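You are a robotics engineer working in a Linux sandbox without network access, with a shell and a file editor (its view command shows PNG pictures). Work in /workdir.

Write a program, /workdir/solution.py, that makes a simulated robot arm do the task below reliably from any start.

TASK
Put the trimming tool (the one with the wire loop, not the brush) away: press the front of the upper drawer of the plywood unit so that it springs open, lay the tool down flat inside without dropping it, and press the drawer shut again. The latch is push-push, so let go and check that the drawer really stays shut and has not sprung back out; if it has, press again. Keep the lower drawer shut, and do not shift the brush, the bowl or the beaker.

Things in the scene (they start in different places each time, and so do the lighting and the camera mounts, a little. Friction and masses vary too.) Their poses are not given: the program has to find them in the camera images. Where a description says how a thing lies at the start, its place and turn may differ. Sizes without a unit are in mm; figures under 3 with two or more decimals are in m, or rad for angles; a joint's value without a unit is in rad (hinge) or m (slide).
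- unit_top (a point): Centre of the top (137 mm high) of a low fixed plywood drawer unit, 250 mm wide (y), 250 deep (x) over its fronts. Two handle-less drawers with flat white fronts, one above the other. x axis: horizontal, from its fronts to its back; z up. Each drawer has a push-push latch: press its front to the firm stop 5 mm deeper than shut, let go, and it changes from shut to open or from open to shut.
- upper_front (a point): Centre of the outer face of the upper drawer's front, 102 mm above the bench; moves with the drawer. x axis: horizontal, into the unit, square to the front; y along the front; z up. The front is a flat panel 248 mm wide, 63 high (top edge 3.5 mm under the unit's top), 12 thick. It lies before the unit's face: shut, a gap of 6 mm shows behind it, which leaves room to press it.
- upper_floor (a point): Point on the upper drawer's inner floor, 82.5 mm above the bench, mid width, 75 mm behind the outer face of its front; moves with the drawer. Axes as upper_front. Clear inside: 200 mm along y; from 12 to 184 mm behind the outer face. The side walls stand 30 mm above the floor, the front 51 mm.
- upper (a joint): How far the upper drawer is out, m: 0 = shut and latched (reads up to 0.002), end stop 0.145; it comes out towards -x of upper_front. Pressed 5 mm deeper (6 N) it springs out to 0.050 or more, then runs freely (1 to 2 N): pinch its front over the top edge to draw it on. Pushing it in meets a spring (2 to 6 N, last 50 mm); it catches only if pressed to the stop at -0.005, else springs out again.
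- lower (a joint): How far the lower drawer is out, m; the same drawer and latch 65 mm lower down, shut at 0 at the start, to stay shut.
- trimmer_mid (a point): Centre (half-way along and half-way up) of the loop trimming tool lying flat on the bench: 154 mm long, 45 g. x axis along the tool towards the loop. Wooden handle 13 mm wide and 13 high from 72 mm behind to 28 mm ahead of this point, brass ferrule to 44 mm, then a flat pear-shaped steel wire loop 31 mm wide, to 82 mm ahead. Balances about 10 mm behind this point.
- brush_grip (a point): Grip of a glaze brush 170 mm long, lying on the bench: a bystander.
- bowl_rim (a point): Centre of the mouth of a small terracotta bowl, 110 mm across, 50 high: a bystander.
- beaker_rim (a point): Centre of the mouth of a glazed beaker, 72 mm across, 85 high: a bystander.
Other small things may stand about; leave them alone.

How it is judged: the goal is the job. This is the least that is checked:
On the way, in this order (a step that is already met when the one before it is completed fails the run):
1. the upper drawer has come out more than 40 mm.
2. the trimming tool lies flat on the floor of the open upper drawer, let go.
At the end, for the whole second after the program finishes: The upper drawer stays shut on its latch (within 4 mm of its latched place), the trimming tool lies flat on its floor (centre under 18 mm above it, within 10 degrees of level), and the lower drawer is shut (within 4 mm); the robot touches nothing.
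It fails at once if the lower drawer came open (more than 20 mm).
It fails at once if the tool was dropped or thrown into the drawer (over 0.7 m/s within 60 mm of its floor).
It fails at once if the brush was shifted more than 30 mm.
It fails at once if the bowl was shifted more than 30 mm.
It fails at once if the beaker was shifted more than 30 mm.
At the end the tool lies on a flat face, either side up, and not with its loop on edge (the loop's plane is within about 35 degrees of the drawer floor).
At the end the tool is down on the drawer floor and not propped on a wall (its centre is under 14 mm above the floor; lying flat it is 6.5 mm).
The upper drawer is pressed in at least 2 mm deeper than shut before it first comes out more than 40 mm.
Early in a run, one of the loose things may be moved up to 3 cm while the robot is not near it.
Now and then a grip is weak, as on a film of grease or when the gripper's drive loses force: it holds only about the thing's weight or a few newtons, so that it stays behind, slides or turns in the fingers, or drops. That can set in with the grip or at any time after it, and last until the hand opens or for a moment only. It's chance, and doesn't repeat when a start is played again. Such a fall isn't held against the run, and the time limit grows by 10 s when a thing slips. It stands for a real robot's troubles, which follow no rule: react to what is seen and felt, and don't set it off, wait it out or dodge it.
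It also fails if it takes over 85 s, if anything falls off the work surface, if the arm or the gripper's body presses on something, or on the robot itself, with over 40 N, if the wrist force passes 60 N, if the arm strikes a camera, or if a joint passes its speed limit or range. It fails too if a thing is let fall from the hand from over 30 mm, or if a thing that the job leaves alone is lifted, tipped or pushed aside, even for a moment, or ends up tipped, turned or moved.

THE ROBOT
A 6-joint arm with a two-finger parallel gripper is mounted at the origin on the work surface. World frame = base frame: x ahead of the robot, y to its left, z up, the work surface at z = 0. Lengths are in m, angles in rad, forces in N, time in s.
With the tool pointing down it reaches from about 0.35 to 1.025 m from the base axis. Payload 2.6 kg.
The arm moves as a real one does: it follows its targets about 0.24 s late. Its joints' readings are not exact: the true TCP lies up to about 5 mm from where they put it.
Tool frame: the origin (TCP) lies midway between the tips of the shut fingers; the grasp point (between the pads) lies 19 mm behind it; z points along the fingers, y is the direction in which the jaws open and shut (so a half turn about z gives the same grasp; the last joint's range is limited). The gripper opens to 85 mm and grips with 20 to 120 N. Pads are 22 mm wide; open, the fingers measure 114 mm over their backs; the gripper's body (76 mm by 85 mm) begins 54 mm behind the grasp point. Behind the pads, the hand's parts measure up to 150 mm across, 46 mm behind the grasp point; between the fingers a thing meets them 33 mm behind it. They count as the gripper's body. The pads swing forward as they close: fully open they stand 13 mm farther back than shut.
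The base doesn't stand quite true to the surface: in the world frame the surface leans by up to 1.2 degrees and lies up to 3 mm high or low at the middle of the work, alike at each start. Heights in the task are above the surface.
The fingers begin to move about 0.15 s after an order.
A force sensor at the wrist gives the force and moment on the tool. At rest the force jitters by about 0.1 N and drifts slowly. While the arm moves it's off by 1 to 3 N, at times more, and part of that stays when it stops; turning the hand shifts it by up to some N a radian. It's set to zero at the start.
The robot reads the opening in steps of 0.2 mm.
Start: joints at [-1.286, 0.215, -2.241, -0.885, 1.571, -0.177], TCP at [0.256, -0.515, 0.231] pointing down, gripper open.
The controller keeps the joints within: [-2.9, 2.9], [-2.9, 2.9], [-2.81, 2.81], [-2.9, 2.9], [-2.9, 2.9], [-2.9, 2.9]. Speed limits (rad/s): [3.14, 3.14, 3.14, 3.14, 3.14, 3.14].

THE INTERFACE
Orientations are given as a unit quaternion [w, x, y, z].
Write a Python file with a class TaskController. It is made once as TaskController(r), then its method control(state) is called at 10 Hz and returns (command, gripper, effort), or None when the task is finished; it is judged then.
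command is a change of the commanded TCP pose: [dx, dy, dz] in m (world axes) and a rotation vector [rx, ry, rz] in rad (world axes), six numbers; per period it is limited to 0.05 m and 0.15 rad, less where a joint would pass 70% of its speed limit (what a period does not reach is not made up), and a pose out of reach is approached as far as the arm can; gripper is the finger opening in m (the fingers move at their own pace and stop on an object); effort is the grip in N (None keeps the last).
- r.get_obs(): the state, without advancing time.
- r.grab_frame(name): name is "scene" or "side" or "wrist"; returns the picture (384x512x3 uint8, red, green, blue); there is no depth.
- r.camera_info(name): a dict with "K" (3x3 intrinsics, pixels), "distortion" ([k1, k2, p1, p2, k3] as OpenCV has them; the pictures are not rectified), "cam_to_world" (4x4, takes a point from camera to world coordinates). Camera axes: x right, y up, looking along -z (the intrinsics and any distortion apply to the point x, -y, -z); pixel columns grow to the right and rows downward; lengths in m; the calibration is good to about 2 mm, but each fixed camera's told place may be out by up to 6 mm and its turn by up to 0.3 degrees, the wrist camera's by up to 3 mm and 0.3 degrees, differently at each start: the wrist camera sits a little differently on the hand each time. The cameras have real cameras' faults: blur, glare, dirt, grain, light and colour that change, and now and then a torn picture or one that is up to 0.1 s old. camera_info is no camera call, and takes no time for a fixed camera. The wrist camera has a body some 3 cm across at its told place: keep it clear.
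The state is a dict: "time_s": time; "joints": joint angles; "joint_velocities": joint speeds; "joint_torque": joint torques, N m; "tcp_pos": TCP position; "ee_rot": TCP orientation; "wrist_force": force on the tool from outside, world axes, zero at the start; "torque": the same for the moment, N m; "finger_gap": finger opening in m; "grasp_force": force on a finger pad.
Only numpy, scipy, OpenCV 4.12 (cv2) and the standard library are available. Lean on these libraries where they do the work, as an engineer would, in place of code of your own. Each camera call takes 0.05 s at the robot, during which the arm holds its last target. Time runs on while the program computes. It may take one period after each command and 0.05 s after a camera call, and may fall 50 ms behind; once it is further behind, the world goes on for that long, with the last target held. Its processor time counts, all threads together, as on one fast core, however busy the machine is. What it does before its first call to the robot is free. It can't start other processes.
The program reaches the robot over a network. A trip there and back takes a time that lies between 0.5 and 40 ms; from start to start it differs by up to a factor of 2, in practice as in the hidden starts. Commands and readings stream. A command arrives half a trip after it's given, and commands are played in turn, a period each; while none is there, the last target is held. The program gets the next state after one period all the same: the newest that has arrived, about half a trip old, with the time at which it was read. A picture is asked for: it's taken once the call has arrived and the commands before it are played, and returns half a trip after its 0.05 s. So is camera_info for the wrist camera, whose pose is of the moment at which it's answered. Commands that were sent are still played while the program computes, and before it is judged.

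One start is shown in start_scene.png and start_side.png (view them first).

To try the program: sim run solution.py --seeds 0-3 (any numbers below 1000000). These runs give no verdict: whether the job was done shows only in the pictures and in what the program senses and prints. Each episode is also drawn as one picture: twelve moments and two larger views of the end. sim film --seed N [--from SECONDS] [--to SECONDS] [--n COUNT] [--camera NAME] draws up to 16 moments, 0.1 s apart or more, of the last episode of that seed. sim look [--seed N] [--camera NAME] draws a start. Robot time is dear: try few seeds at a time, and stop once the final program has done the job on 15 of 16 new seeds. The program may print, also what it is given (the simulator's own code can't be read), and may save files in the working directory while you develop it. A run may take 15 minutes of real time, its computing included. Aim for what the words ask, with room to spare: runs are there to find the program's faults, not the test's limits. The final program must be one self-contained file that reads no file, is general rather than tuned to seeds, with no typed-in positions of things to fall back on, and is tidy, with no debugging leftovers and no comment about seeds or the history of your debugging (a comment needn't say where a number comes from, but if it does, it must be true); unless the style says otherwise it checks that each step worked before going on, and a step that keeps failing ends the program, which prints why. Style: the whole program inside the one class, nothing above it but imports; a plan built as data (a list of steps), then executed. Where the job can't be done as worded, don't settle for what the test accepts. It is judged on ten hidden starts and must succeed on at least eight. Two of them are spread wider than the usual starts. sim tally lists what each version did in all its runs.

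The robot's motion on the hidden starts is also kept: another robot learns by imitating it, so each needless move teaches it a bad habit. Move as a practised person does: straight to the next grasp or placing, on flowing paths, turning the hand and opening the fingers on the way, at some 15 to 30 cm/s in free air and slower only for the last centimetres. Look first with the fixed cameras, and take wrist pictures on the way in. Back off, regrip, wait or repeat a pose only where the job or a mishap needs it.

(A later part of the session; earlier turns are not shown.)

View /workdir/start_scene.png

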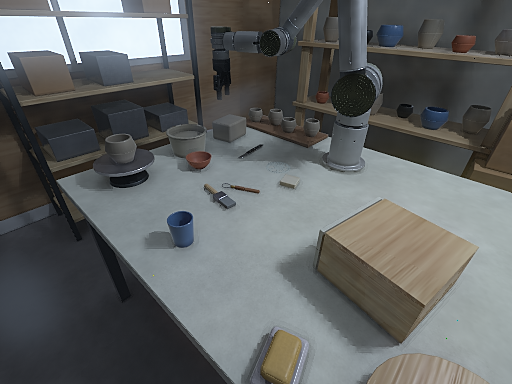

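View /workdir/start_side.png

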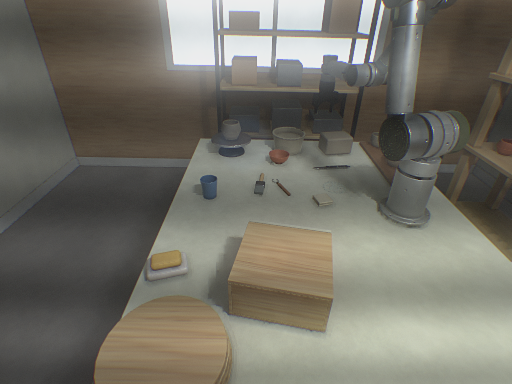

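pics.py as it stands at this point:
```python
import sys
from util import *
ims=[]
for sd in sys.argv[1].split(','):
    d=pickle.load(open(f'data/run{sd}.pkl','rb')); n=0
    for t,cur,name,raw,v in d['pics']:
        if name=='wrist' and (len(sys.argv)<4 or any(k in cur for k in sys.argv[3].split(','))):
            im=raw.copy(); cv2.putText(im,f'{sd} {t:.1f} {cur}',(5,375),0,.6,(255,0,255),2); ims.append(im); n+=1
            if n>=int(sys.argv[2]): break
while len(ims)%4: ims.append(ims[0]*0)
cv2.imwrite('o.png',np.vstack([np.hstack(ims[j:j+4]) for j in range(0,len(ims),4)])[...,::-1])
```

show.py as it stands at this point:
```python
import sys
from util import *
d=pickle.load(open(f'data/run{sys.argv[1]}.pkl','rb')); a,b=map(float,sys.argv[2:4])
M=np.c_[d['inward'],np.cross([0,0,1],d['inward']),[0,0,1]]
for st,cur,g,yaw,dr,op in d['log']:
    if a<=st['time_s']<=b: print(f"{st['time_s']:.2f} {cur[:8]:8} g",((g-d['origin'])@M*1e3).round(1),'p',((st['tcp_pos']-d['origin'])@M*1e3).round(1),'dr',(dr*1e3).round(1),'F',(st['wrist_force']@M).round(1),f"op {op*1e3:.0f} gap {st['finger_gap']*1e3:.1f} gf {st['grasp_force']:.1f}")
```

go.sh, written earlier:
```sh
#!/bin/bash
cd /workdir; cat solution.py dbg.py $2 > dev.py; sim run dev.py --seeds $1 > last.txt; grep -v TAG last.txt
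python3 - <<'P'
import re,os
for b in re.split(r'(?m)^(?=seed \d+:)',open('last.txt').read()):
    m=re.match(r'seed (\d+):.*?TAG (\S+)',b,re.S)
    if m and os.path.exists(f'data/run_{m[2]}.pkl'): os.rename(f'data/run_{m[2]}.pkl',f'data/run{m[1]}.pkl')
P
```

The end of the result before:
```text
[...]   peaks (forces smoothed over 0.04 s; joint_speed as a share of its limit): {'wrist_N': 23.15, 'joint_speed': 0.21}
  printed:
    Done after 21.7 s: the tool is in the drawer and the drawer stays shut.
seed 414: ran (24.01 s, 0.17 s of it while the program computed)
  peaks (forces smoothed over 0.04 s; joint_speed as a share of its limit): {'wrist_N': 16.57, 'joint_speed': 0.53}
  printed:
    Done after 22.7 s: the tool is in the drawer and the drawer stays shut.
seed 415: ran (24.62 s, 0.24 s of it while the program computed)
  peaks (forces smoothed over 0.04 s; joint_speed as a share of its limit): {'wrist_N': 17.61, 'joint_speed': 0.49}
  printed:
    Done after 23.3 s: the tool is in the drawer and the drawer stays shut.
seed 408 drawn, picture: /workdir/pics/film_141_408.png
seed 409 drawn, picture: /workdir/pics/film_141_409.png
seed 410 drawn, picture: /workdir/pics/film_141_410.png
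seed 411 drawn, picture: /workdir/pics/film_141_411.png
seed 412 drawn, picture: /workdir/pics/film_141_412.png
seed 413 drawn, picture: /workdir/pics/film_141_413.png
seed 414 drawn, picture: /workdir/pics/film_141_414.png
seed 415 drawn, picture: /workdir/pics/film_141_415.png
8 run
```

```bash
cd /workdir; python3 - <<'E'
import cv2,numpy as np,glob
for part in (0,1):
    rows=[]
    for s in range(400+8*part,408+8*part):
        im=cv2.imread(sorted(glob.glob(f'pics/film_*_{s}.png'))[-1])
        T=lambda k:im[225*(k//4):225*(k//4+1),300*(k%4):300*(k%4+1)]
        z=lambda a:cv2.resize(a[70:210,60:290],None,fx=1.6,fy=1.6,interpolation=cv2.INTER_CUBIC)
        df=np.clip(cv2.absdiff(cv2.blur(T(0),(2,2)),cv2.blur(T(11),(2,2))).astype(int)*4,0,255).astype(np.uint8)
        r=np.hstack([z(T(0)),z(T(9)),z(T(11)),z(df),cv2.resize(im[675:,:600],(300,224))]); cv2.putText(r,str(s),(3,215),0,.6,(0,255,255),2); rows.append(r)
    cv2.imwrite(f'o{part}.png',np.vstack(rows))
E
sim tally | tail -15
```

View /workdir/o0.png

View /workdir/o1.png

```text
versions 1-6: 72 runs
version 7, dev.py: 4 runs, on seeds 0,3-4,30; peak wrist force 28 N, highest fall 0 mm, largest shift of a thing to be left alone 0 mm
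version 8, dev.py: 6 runs, on seeds 0,7,12,44,53,56; peak wrist force 27 N, highest fall 0 mm, largest shift of a thing to be left alone 0 mm
version 9, dev.py: 6 runs, on seeds 5-6,8-9,14-15; peak wrist force 26 N, highest fall 122 mm, largest shift of a thing to be left alone 28 mm
version 10, dev.py: 6 runs, on seeds 16-17,21,27,43,54; peak wrist force 70 N, highest fall 132 mm, largest shift of a thing to be left alone 4 mm
version 11, dev.py: 4 runs, on seeds 17,29,33,43; peak wrist force 38 N, highest fall 144 mm, largest shift of a thing to be left alone 0 mm
version 12, solution.py: 8 runs, on seeds 100-107; peak wrist force 23 N, highest fall 0 mm, largest shift of a thing to be left alone 0 mm
version 13, dev.py: 1 runs, on seeds 102; peak wrist force 19 N, highest fall 0 mm, largest shift of a thing to be left alone 0 mm
version 14, solution.py: 8 runs, on seeds 200-207; peak wrist force 30 N, highest fall 4 mm, largest shift of a thing to be left alone 0 mm
version 15, dev.py: 1 runs, on seeds 200; peak wrist force 30 N, highest fall 6 mm, largest shift of a thing to be left alone 0 mm
version 16, solution.py: 8 runs, on seeds 300-307; peak wrist force 29 N, highest fall 0 mm, largest shift of a thing to be left alone 0 mm
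version 17, dev.py: 1 runs, on seeds 301; peak wrist force 20 N, highest fall 0 mm, largest shift of a thing to be left alone 0 mm
version 18, solution.py as it stands: 16 runs, on seeds 400-415; peak wrist force 25 N, highest fall 0 mm, largest shift of a thing to be left alone 10 mm
```

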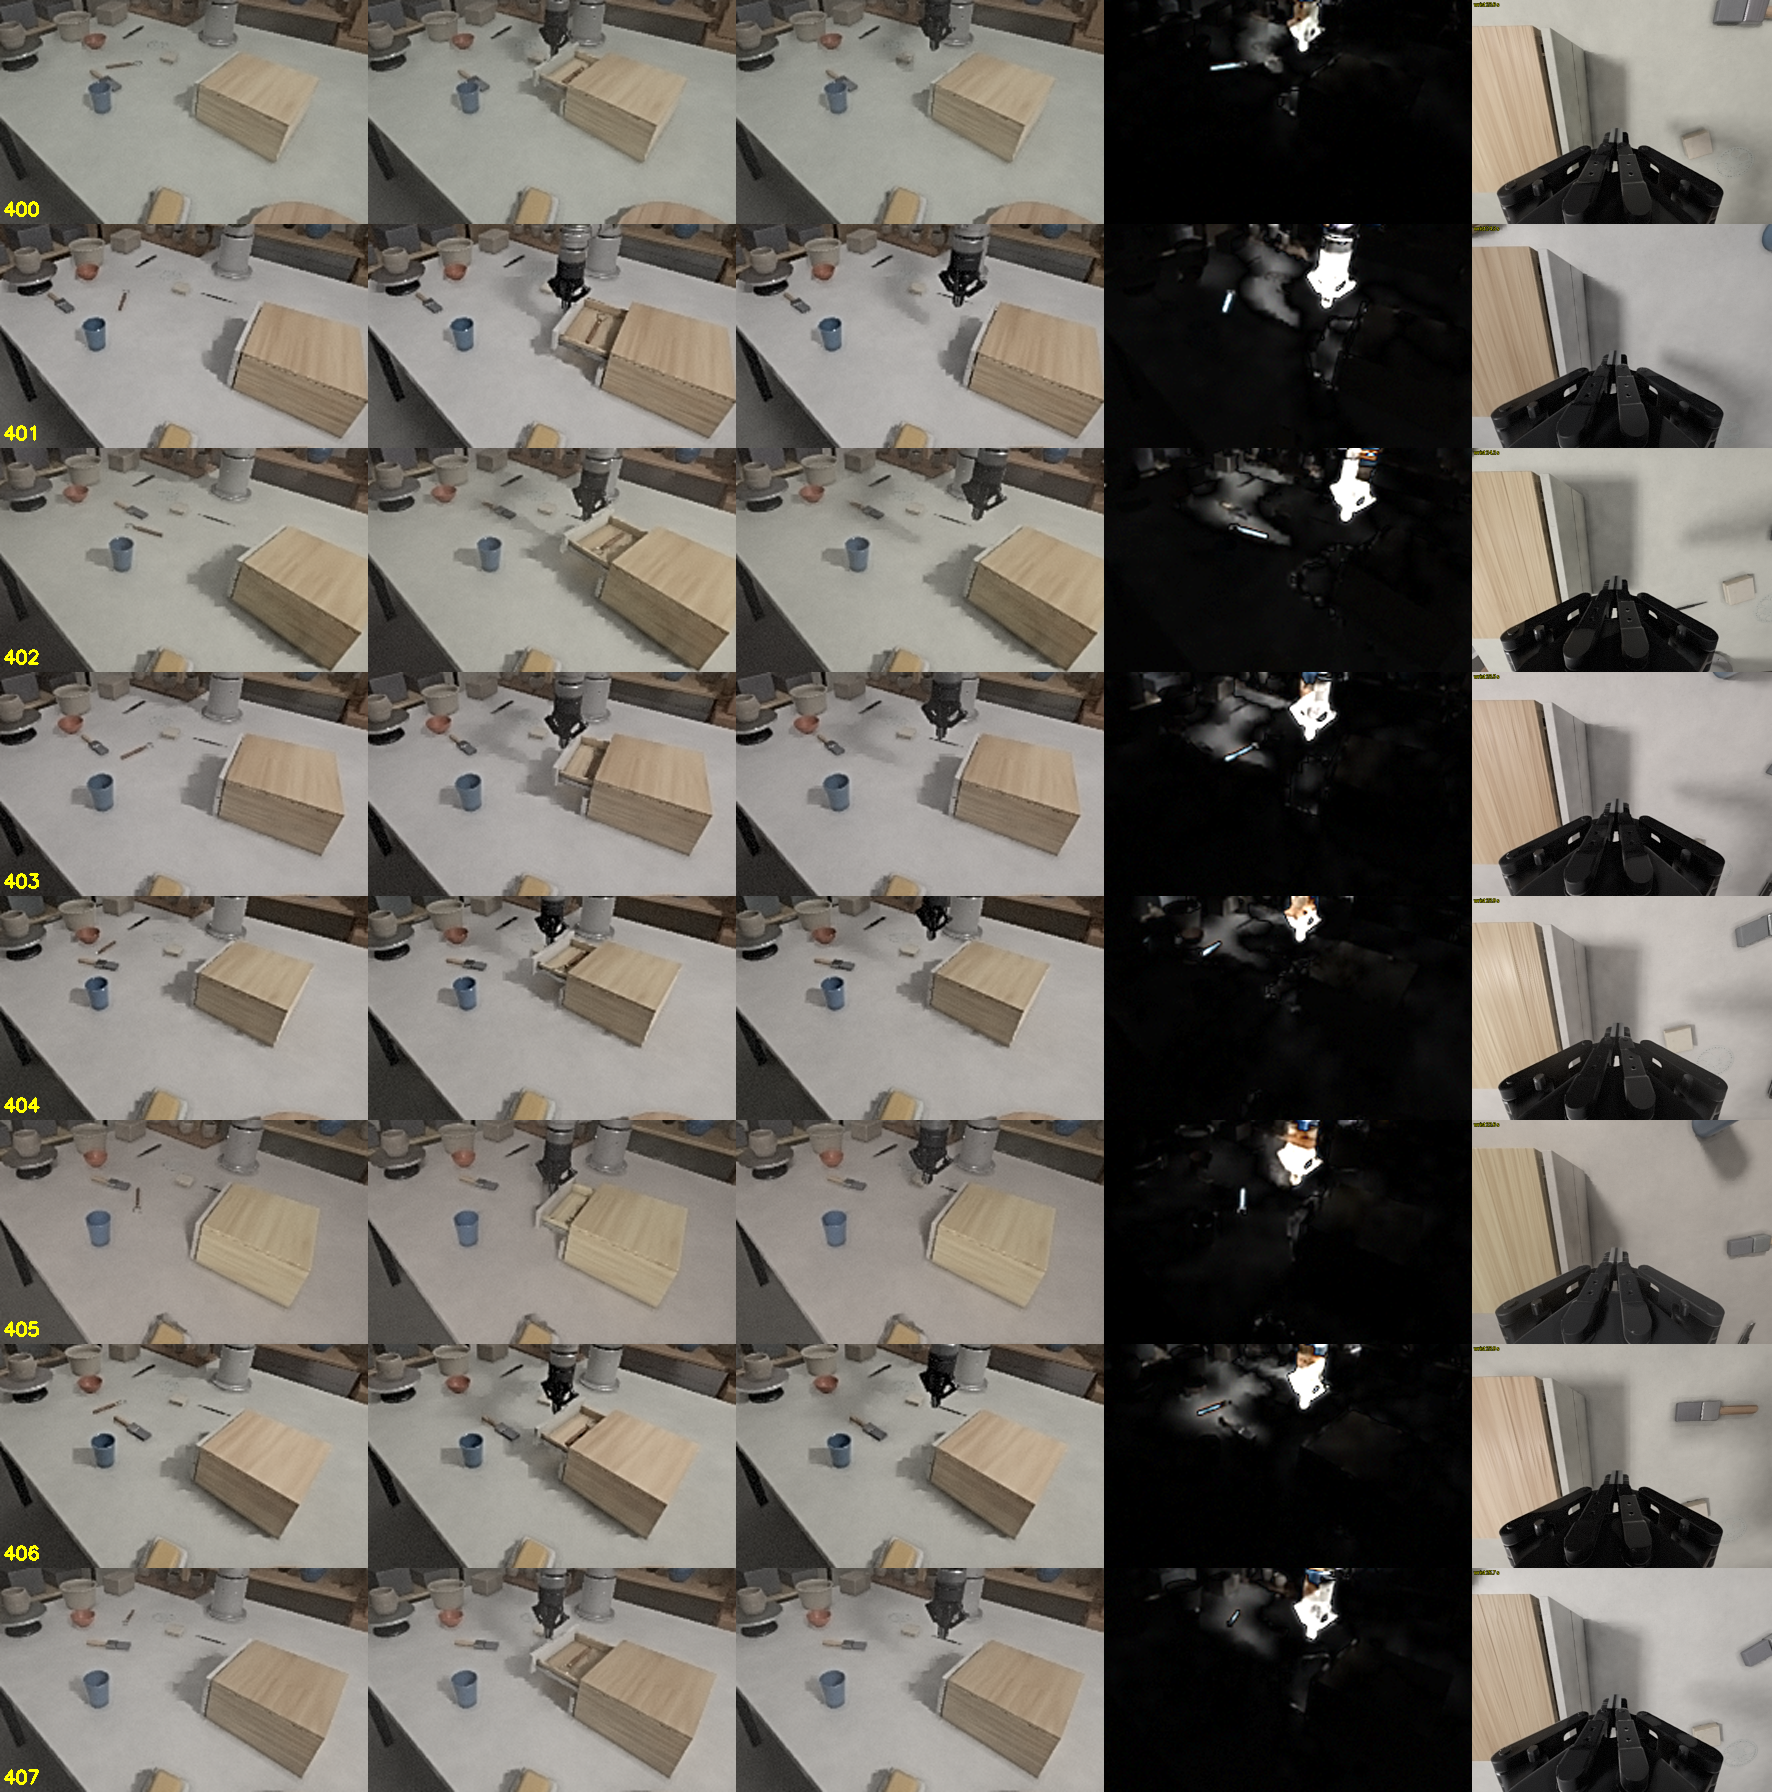

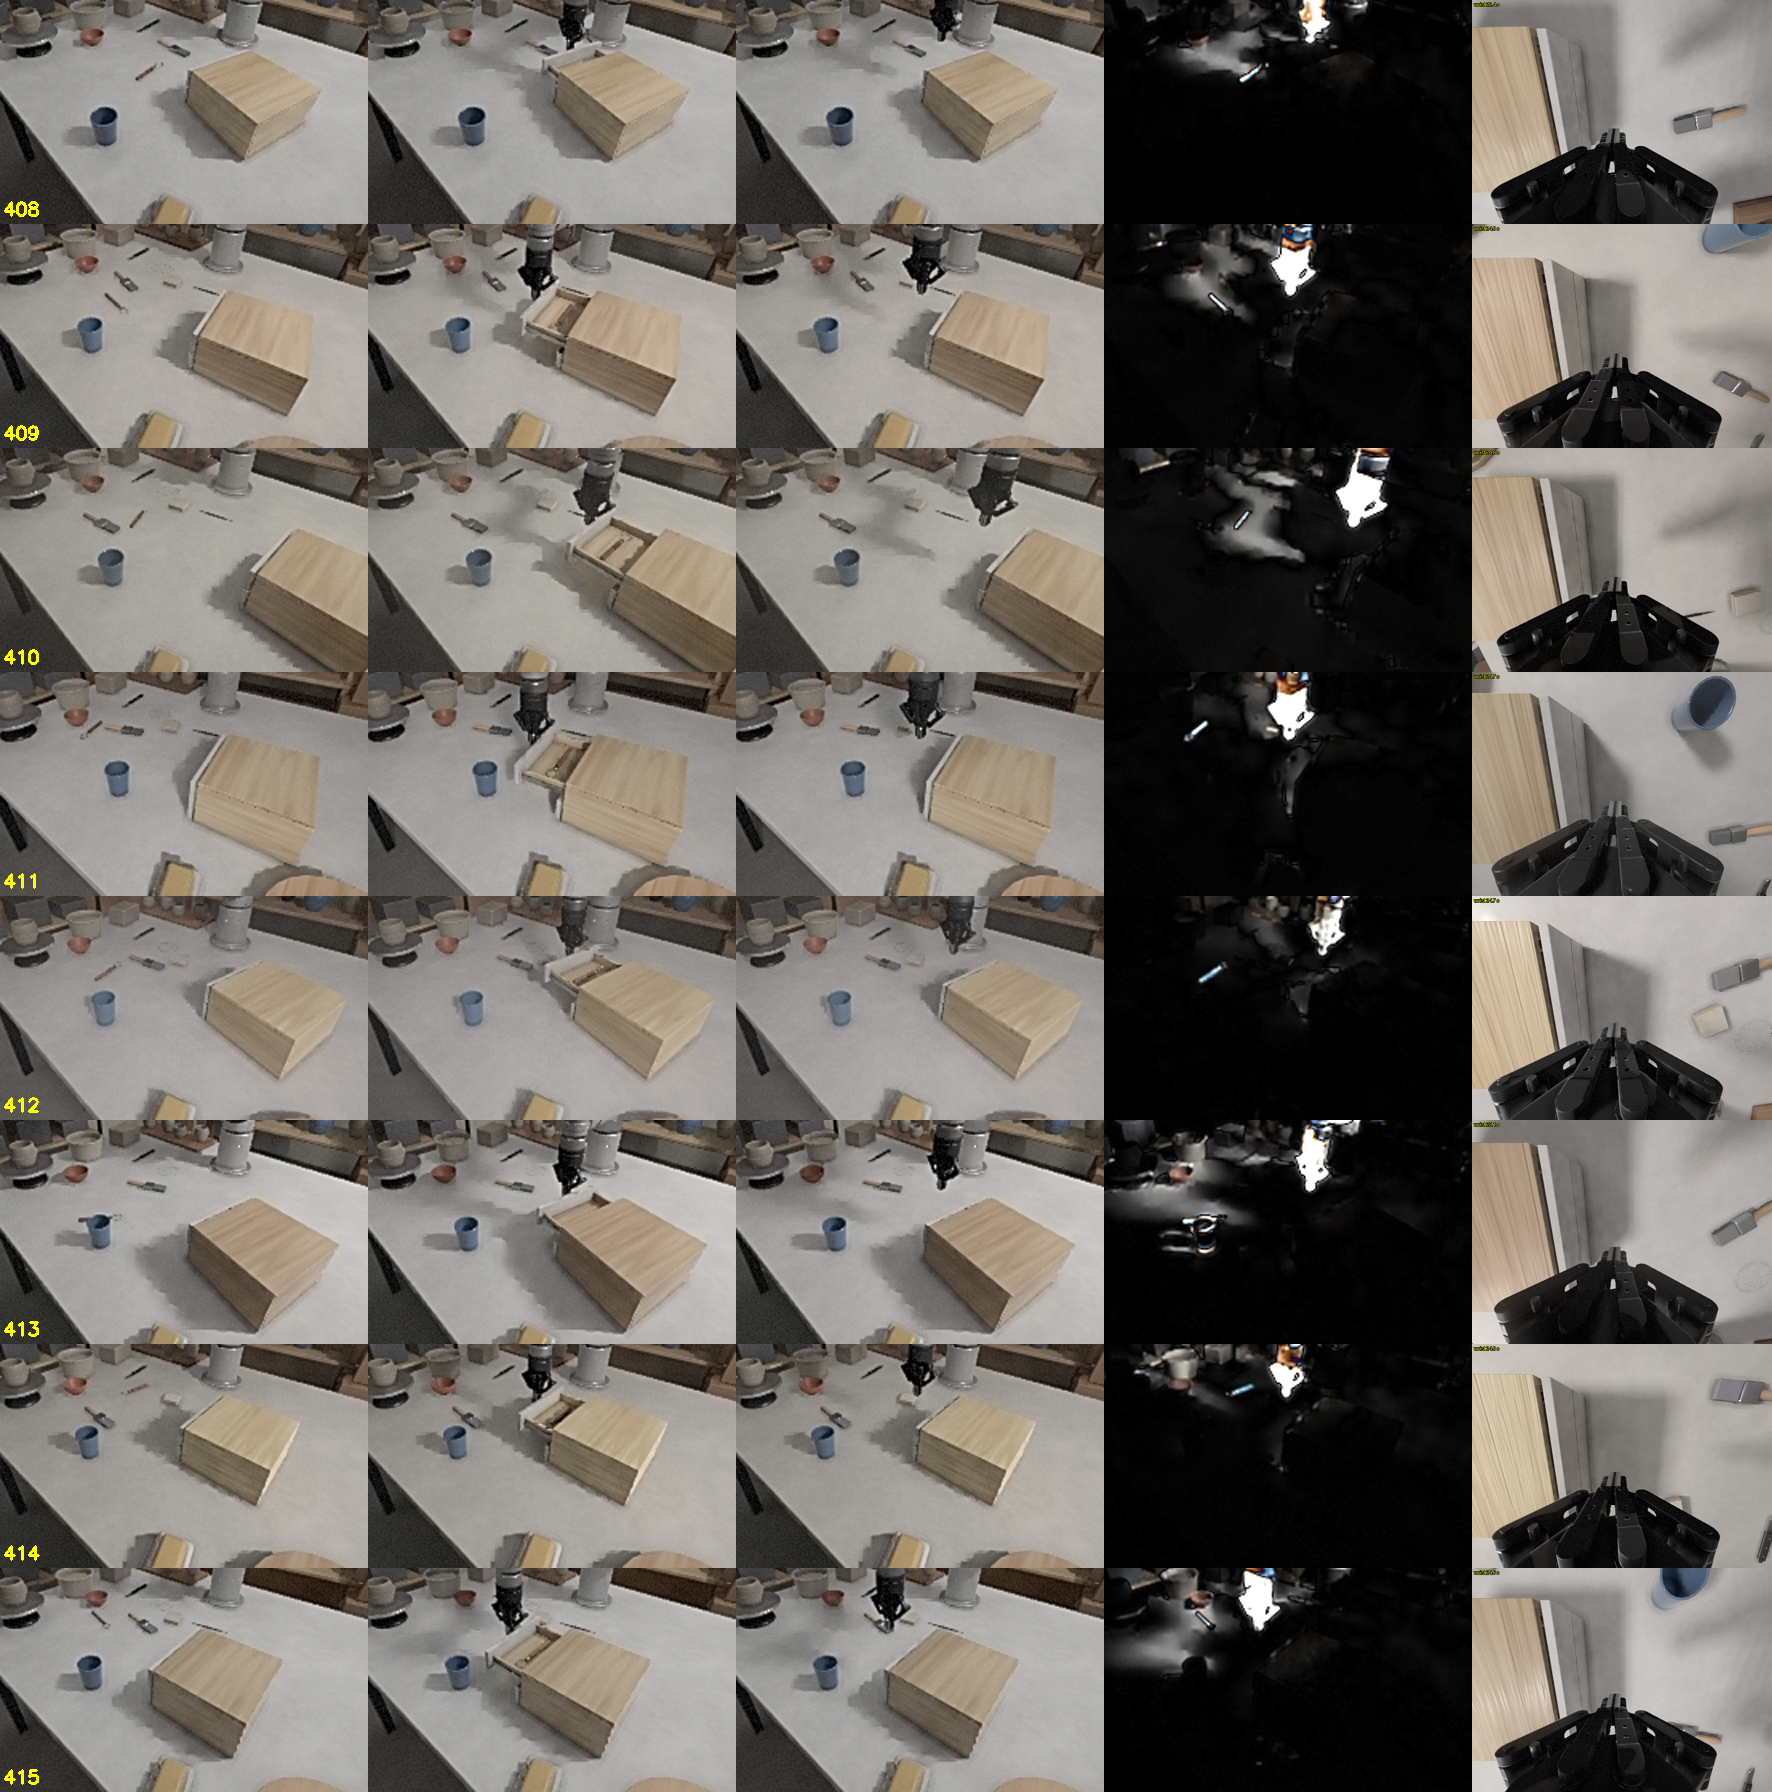

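```bash
cd /workdir; ./go.sh 413; python3 pics.py 413 4; python3 show.py 413 9.3 14 | cut -c1-130; sim film --seed 413 --from 9.5 --to 14 --n 12 --camera side
```

View /workdir/o.png

```text
seed 413: ran (23.07 s, 0.17 s of it while the program computed)
  peaks (forces smoothed over 0.04 s; joint_speed as a share of its limit): {'wrist_N': 22.67, 'joint_speed': 0.21}
  printed:
    0.0 > survey out=0.000
       tool 0.0 ([0.6767, -0.1239, 0.0036], 138.6, 0.76, [-0.288, -0.258, 0.006])
    0.4 > press open out=0.000
       stop at [ -7.5   0.5 110.7] shift 1.2
       out 0.048
       tool 0.0 None
    6.5 > draw out out=0.048
    8.7 > pick tool out=0.132
       tool 0.0 ([0.69, -0.1016, 0.0036], 140.3, 0.94, [-0.265, -0.265, 0.006])
       touch at 3.1 mm vs expected; pos [ 0.6985 -0.1078 -0.0028] z0 -0.0029
    12.7 > lay tool in out=0.132
       touch at -0.5 mm vs expected; pos [0.4897 0.1658 0.0778] z0 -0.0029
       tool 0.0825 ([0.479, 0.1622, 0.0861], 165.6, 0.8, [-0.057, 0.001, 0.089])
    17.3 > press shut out=0.132
       stop at [ -7.4  -0.5 111.2] shift 0.0
       out 0.000
    Done after 21.8 s: the tool is in the drawer and the drawer stays shut.
seed 413 drawn, picture: /workdir/pics/film_142_413.png
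1 run
9.31 pick too g [-169.8  -67.1  153. ] p [-133.    -4.5  140.8] dr [ 0.5 -4.1  4.2] F [0.2 1.3 0.7] op 38 gap 38.0 gf 0.0
9.41 pick too g [-184.  -90.  153.] p [-139.4  -15.7  146.2] dr [ 0.5 -4.1  4.1] F [-0.1  0.9  0.3] op 38 gap 38.0 gf 0.0
9.51 pick too g [-198.2 -112.8  153. ] p [-149.   -32.   149.6] dr [ 0.5 -4.2  4. ] F [-0.3  0.3 -0.4] op 38 gap 38.0 gf 0.0
9.61 pick too g [-212.5 -135.6  153. ] p [-160.3  -53.1  154.4] dr [ 0.5 -4.2  4.2] F [-0.2 -0.5  1.3] op 38 gap 38.0 gf 0.0
9.71 pick too g [-226.7 -158.4  153. ] p [-173.4  -74.3  155.2] dr [ 0.6 -4.1  4.4] F [ 0.2 -0.2  0.5] op 38 gap 38.0 gf 0.0
9.81 pick too g [-240.9 -181.3  153. ] p [-187.1  -96.4  155.5] dr [ 0.6 -4.1  4.5] F [ 0.6 -0.4  0.6] op 38 gap 38.0 gf 0.0
9.91 pick too g [-255.1 -204.1  153. ] p [-201.1 -118.8  155.5] dr [ 0.6 -4.   4.7] F [-0.1 -0.2 -0.1] op 38 gap 38.0 gf 0.0
10.01 pick too g [-269.3 -226.9  152.9] p [-215.2 -141.4  155.2] dr [ 0.6 -3.9  4.8] F [-0.1  0.2  0.4] op 38 gap 38.0 gf 0.0
10.11 pick too g [-281.5 -246.4  149. ] p [-229.4 -164.   155. ] dr [ 0.6 -3.9  4.9] F [-0.6 -0.2  0.9] op 38 gap 38.0 gf 0.0
10.21 pick too g [-289.4 -259.1  139.2] p [-243.7 -186.7  154.7] dr [ 0.5 -3.8  5. ] F [-0.5 -0.4  0.1] op 38 gap 38.0 gf 0.0
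10.31 pick too g [-293.4 -265.6  123.7] p [-257.7 -209.2  154.1] dr [ 0.5 -3.7  5.1] F [-1.3  0.1 -0.1] op 38 gap 38.0 gf 0.0
10.41 pick too g [-294.  -266.6  101.8] p [-270.5 -229.6  151.4] dr [ 0.4 -3.6  5.2] F [-0.4 -0.4  0.9] op 38 gap 38.0 gf 0.0
10.51 pick too g [-294.  -266.6   82.9] p [-280.6 -245.4  144.6] dr [ 0.3 -3.5  5.3] F [-0.4 -0.6  1.2] op 38 gap 38.0 gf 0.0
10.61 pick too g [-294.  -266.6   70. ] p [-287.2 -254.1  130.7] dr [-0.  -3.3  5.2] F [-0.6  0.1 -0.5] op 38 gap 38.0 gf 0.0
10.71 pick too g [-287.6 -268.6   61. ] p [-290.9 -259.4  113.4] dr [-0.4 -3.2  4.9] F [-0.4 -0.6  0.3] op 38 gap 38.0 gf 0.0
10.89 pick too g [-279.9 -271.    50.3] p [-293.3 -261.9   82.6] dr [-1.1 -2.9  4.4] F [-0.1  0.1 -1. ] op 38 gap 38.0 gf 0.0
10.99 pick too g [-273.4 -273.    38.8] p [-293.4 -265.1   74.4] dr [-1.2 -3.   4.3] F [ 0.  -0.4 -0.4] op 38 gap 38.0 gf 0.0
11.09 pick too g [-269.5 -274.2   26.2] p [-292.9 -269.1   66.7] dr [-0.8 -3.9  4.6] F [-0.9  0.1  0.4] op 38 gap 38.0 gf 0.0
11.19 pick too g [-268.9 -274.4   13.9] p [-286.9 -271.7   56.6] dr [-0.5 -4.3  4.5] F [ 0.1 -0.2  0.2] op 38 gap 38.0 gf 0.0
11.29 pick too g [-268.9 -274.4    6.2] p [-280.1 -274.    45.5] dr [-0.2 -4.5  4.4] F [-0.1 -0.8 -0.2] op 38 gap 38.0 gf 0.0
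11.39 pick too g [-268.9 -274.4    3. ] p [-274.3 -275.1   33.3] dr [ 0.1 -4.5  4.1] F [ 0.5  0.2 -0. ] op 38 gap 38.0 gf 0.0
11.49 pick too g [-268.9 -274.4    2.2] p [-271.2 -275.1   21.3] dr [ 0.2 -4.5  3.8] F [-1.5  0.2  0.1] op 38 gap 38.0 gf 0.0
11.59 pick too g [-268.9 -274.4    1.4] p [-269.7 -274.9   12.1] dr [ 0.2 -4.5  3.5] F [-0.6  0.5 -0.1] op 38 gap 38.0 gf 0.0
11.69 pick too g [-268.9 -274.4    0.6] p [-269.1 -275.     6.9] dr [ 0.3 -4.5  3.5] F [-0.7  0.4 -0.3] op 38 gap 38.0 gf 0.0
11.79 pick too g [-268.9 -274.4   -0.2] p [-268.9 -275.3    4.6] dr [ 0.5 -4.6  3.8] F [-0.9  0.2  0.1] op 38 gap 38.0 gf 0.0
11.89 pick too g [-268.9 -274.4   -1. ] p [-268.7 -275.6    3.4] dr [ 0.8 -4.6  4.2] F [-1.   0.6  1.3] op 38 gap 38.0 gf 0.0
11.99 pick too g [-268.9 -274.4   -1.8] p [-268.6 -275.5    2.3] dr [ 1.1 -4.5  4.4] F [-0.6  0.3  0.4] op 38 gap 38.0 gf 0.0
12.09 pick too g [-268.9 -274.4   -2.6] p [-268.6 -275.2    0.9] dr [ 1.1 -4.5  4.3] F [-0.7  0.3  0.2] op 38 gap 38.0 gf 0.0
12.19 pick too g [-268.9 -274.4    4.6] p [-268.6 -275.1    0.1] dr [ 1.1 -4.5  4.3] F [-0.8  4.6  6.9] op 0 gap 38.0 gf 3.8
12.29 pick too g [-268.9 -274.4    4.6] p [-268.6 -275.2   -0.1] dr [ 1.1 -4.5  4.3] F [-0.8 14.  17.2] op 0 gap 38.0 gf 8.7
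12.39 pick too g [-268.9 -274.4    4.6] p [-268.2 -275.5    0.2] dr [ 1.1 -4.5  4.3] F [ 2.5  7.5 13.2] op 0 gap 36.7 gf 6.4
12.49 pick too g [-268.9 -274.4    4.6] p [-268.8 -276.7    1.3] dr [ 1.1 -4.5  4.3] F [-0.6  1.8 11.3] op 0 gap 22.4 gf 5.6
12.59 pick too g [-268.9 -274.4    4.6] p [-268.6 -276.7    1.8] dr [ 1.1 -4.5  4.3] F [-1.1 -1.5  3.1] op 0 gap 11.7 gf 44.6
12.69 lay tool g [-268.9 -274.4    7.6] p [-268.6 -276.3    1.8] dr [ 1.9 -4.5  3.4] F [-0.6 -1.5  1.6] op 0 gap 11.7 gf 44.0
12.79 lay tool g [-268.9 -274.4   16.3] p [-268.4 -275.6    2. ] dr [ 2.1 -4.4  2.9] F [ 0.3 -0.2 -0.2] op 0 gap 11.7 gf 43.0
12.89 lay tool g [-268.9 -274.4   31. ] p [-268.5 -274.9    3.2] dr [ 2.  -4.3  2.7] F [-0.4  0.3 -0.6] op 0 gap 11.7 gf 43.0
12.99 lay tool g [-268.9 -274.4   51.6] p [-268.3 -273.7    6.3] dr [ 1.7 -4.1  2.9] F [-0.4  0.4 -1.1] op 0 gap 11.7 gf 43.0
13.09 lay tool g [-268.9 -274.4   77.5] p [-268.4 -273.3   13.6] dr [ 1.5 -4.   3.2] F [-0.7  0.4 -1.6] op 0 gap 11.7 gf 42.9
13.19 lay tool g [-268.9 -274.4  104.2] p [-268.3 -273.3   25.7] dr [ 1.4 -3.9  3.4] F [-0.5  0.4 -1.5] op 0 gap 11.7 gf 42.9
13.29 lay tool g [-268.7 -274.1  130.3] p [-268.4 -273.8   42.9] dr [ 1.4 -3.9  3.7] F [-0.8  0.5 -1.3] op 0 gap 11.7 gf 42.9
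13.39 lay tool g [-265.  -269.7  150.8] p [-268.4 -274.4   64.4] dr [ 1.4 -3.9  3.9] F [-0.5  0.1 -1. ] op 0 gap 11.7 gf 42.9
13.49 lay tool g [-257.4 -260.4  164. ] p [-268.4 -275.    88.8] dr [ 1.5 -3.8  4. ] F [-0.2  0.1 -0.8] op 0 gap 11.7 gf 42.9
13.59 lay tool g [-245.3 -245.8  171. ] p [-268.4 -274.9  113.9] dr [ 1.6 -3.9  4.2] F [ 0.  -0.5 -1. ] op 0 gap 11.7 gf 43.0
13.69 lay tool g [-229. -226.  172.] p [-266.7 -272.1  136.2] dr [ 1.7 -4.   4.5] F [-0.3 -0.8  0. ] op 0 gap 11.7 gf 43.0
13.79 lay tool g [-212.  -205.4  172. ] p [-261.  -265.1  153.3] dr [ 1.7 -4.   4.7] F [-1.  -0.9 -0.3] op 0 gap 11.7 gf 43.0
13.89 lay tool g [-195.  -184.8  172. ] p [-251.5 -253.4  164.5] dr [ 1.7 -4.   4.9] F [-0.9 -0.   0.2] op 0 gap 11.7 gf 43.0
13.99 lay tool g [-178.  -164.1  172. ] p [-238.1 -236.   168.7] dr [ 1.6 -3.9  4.9] F [-1.6  0.2 -0.5] op 0 gap 11.7 gf 43.0
picture: /workdir/pics/part_1_413.png
```

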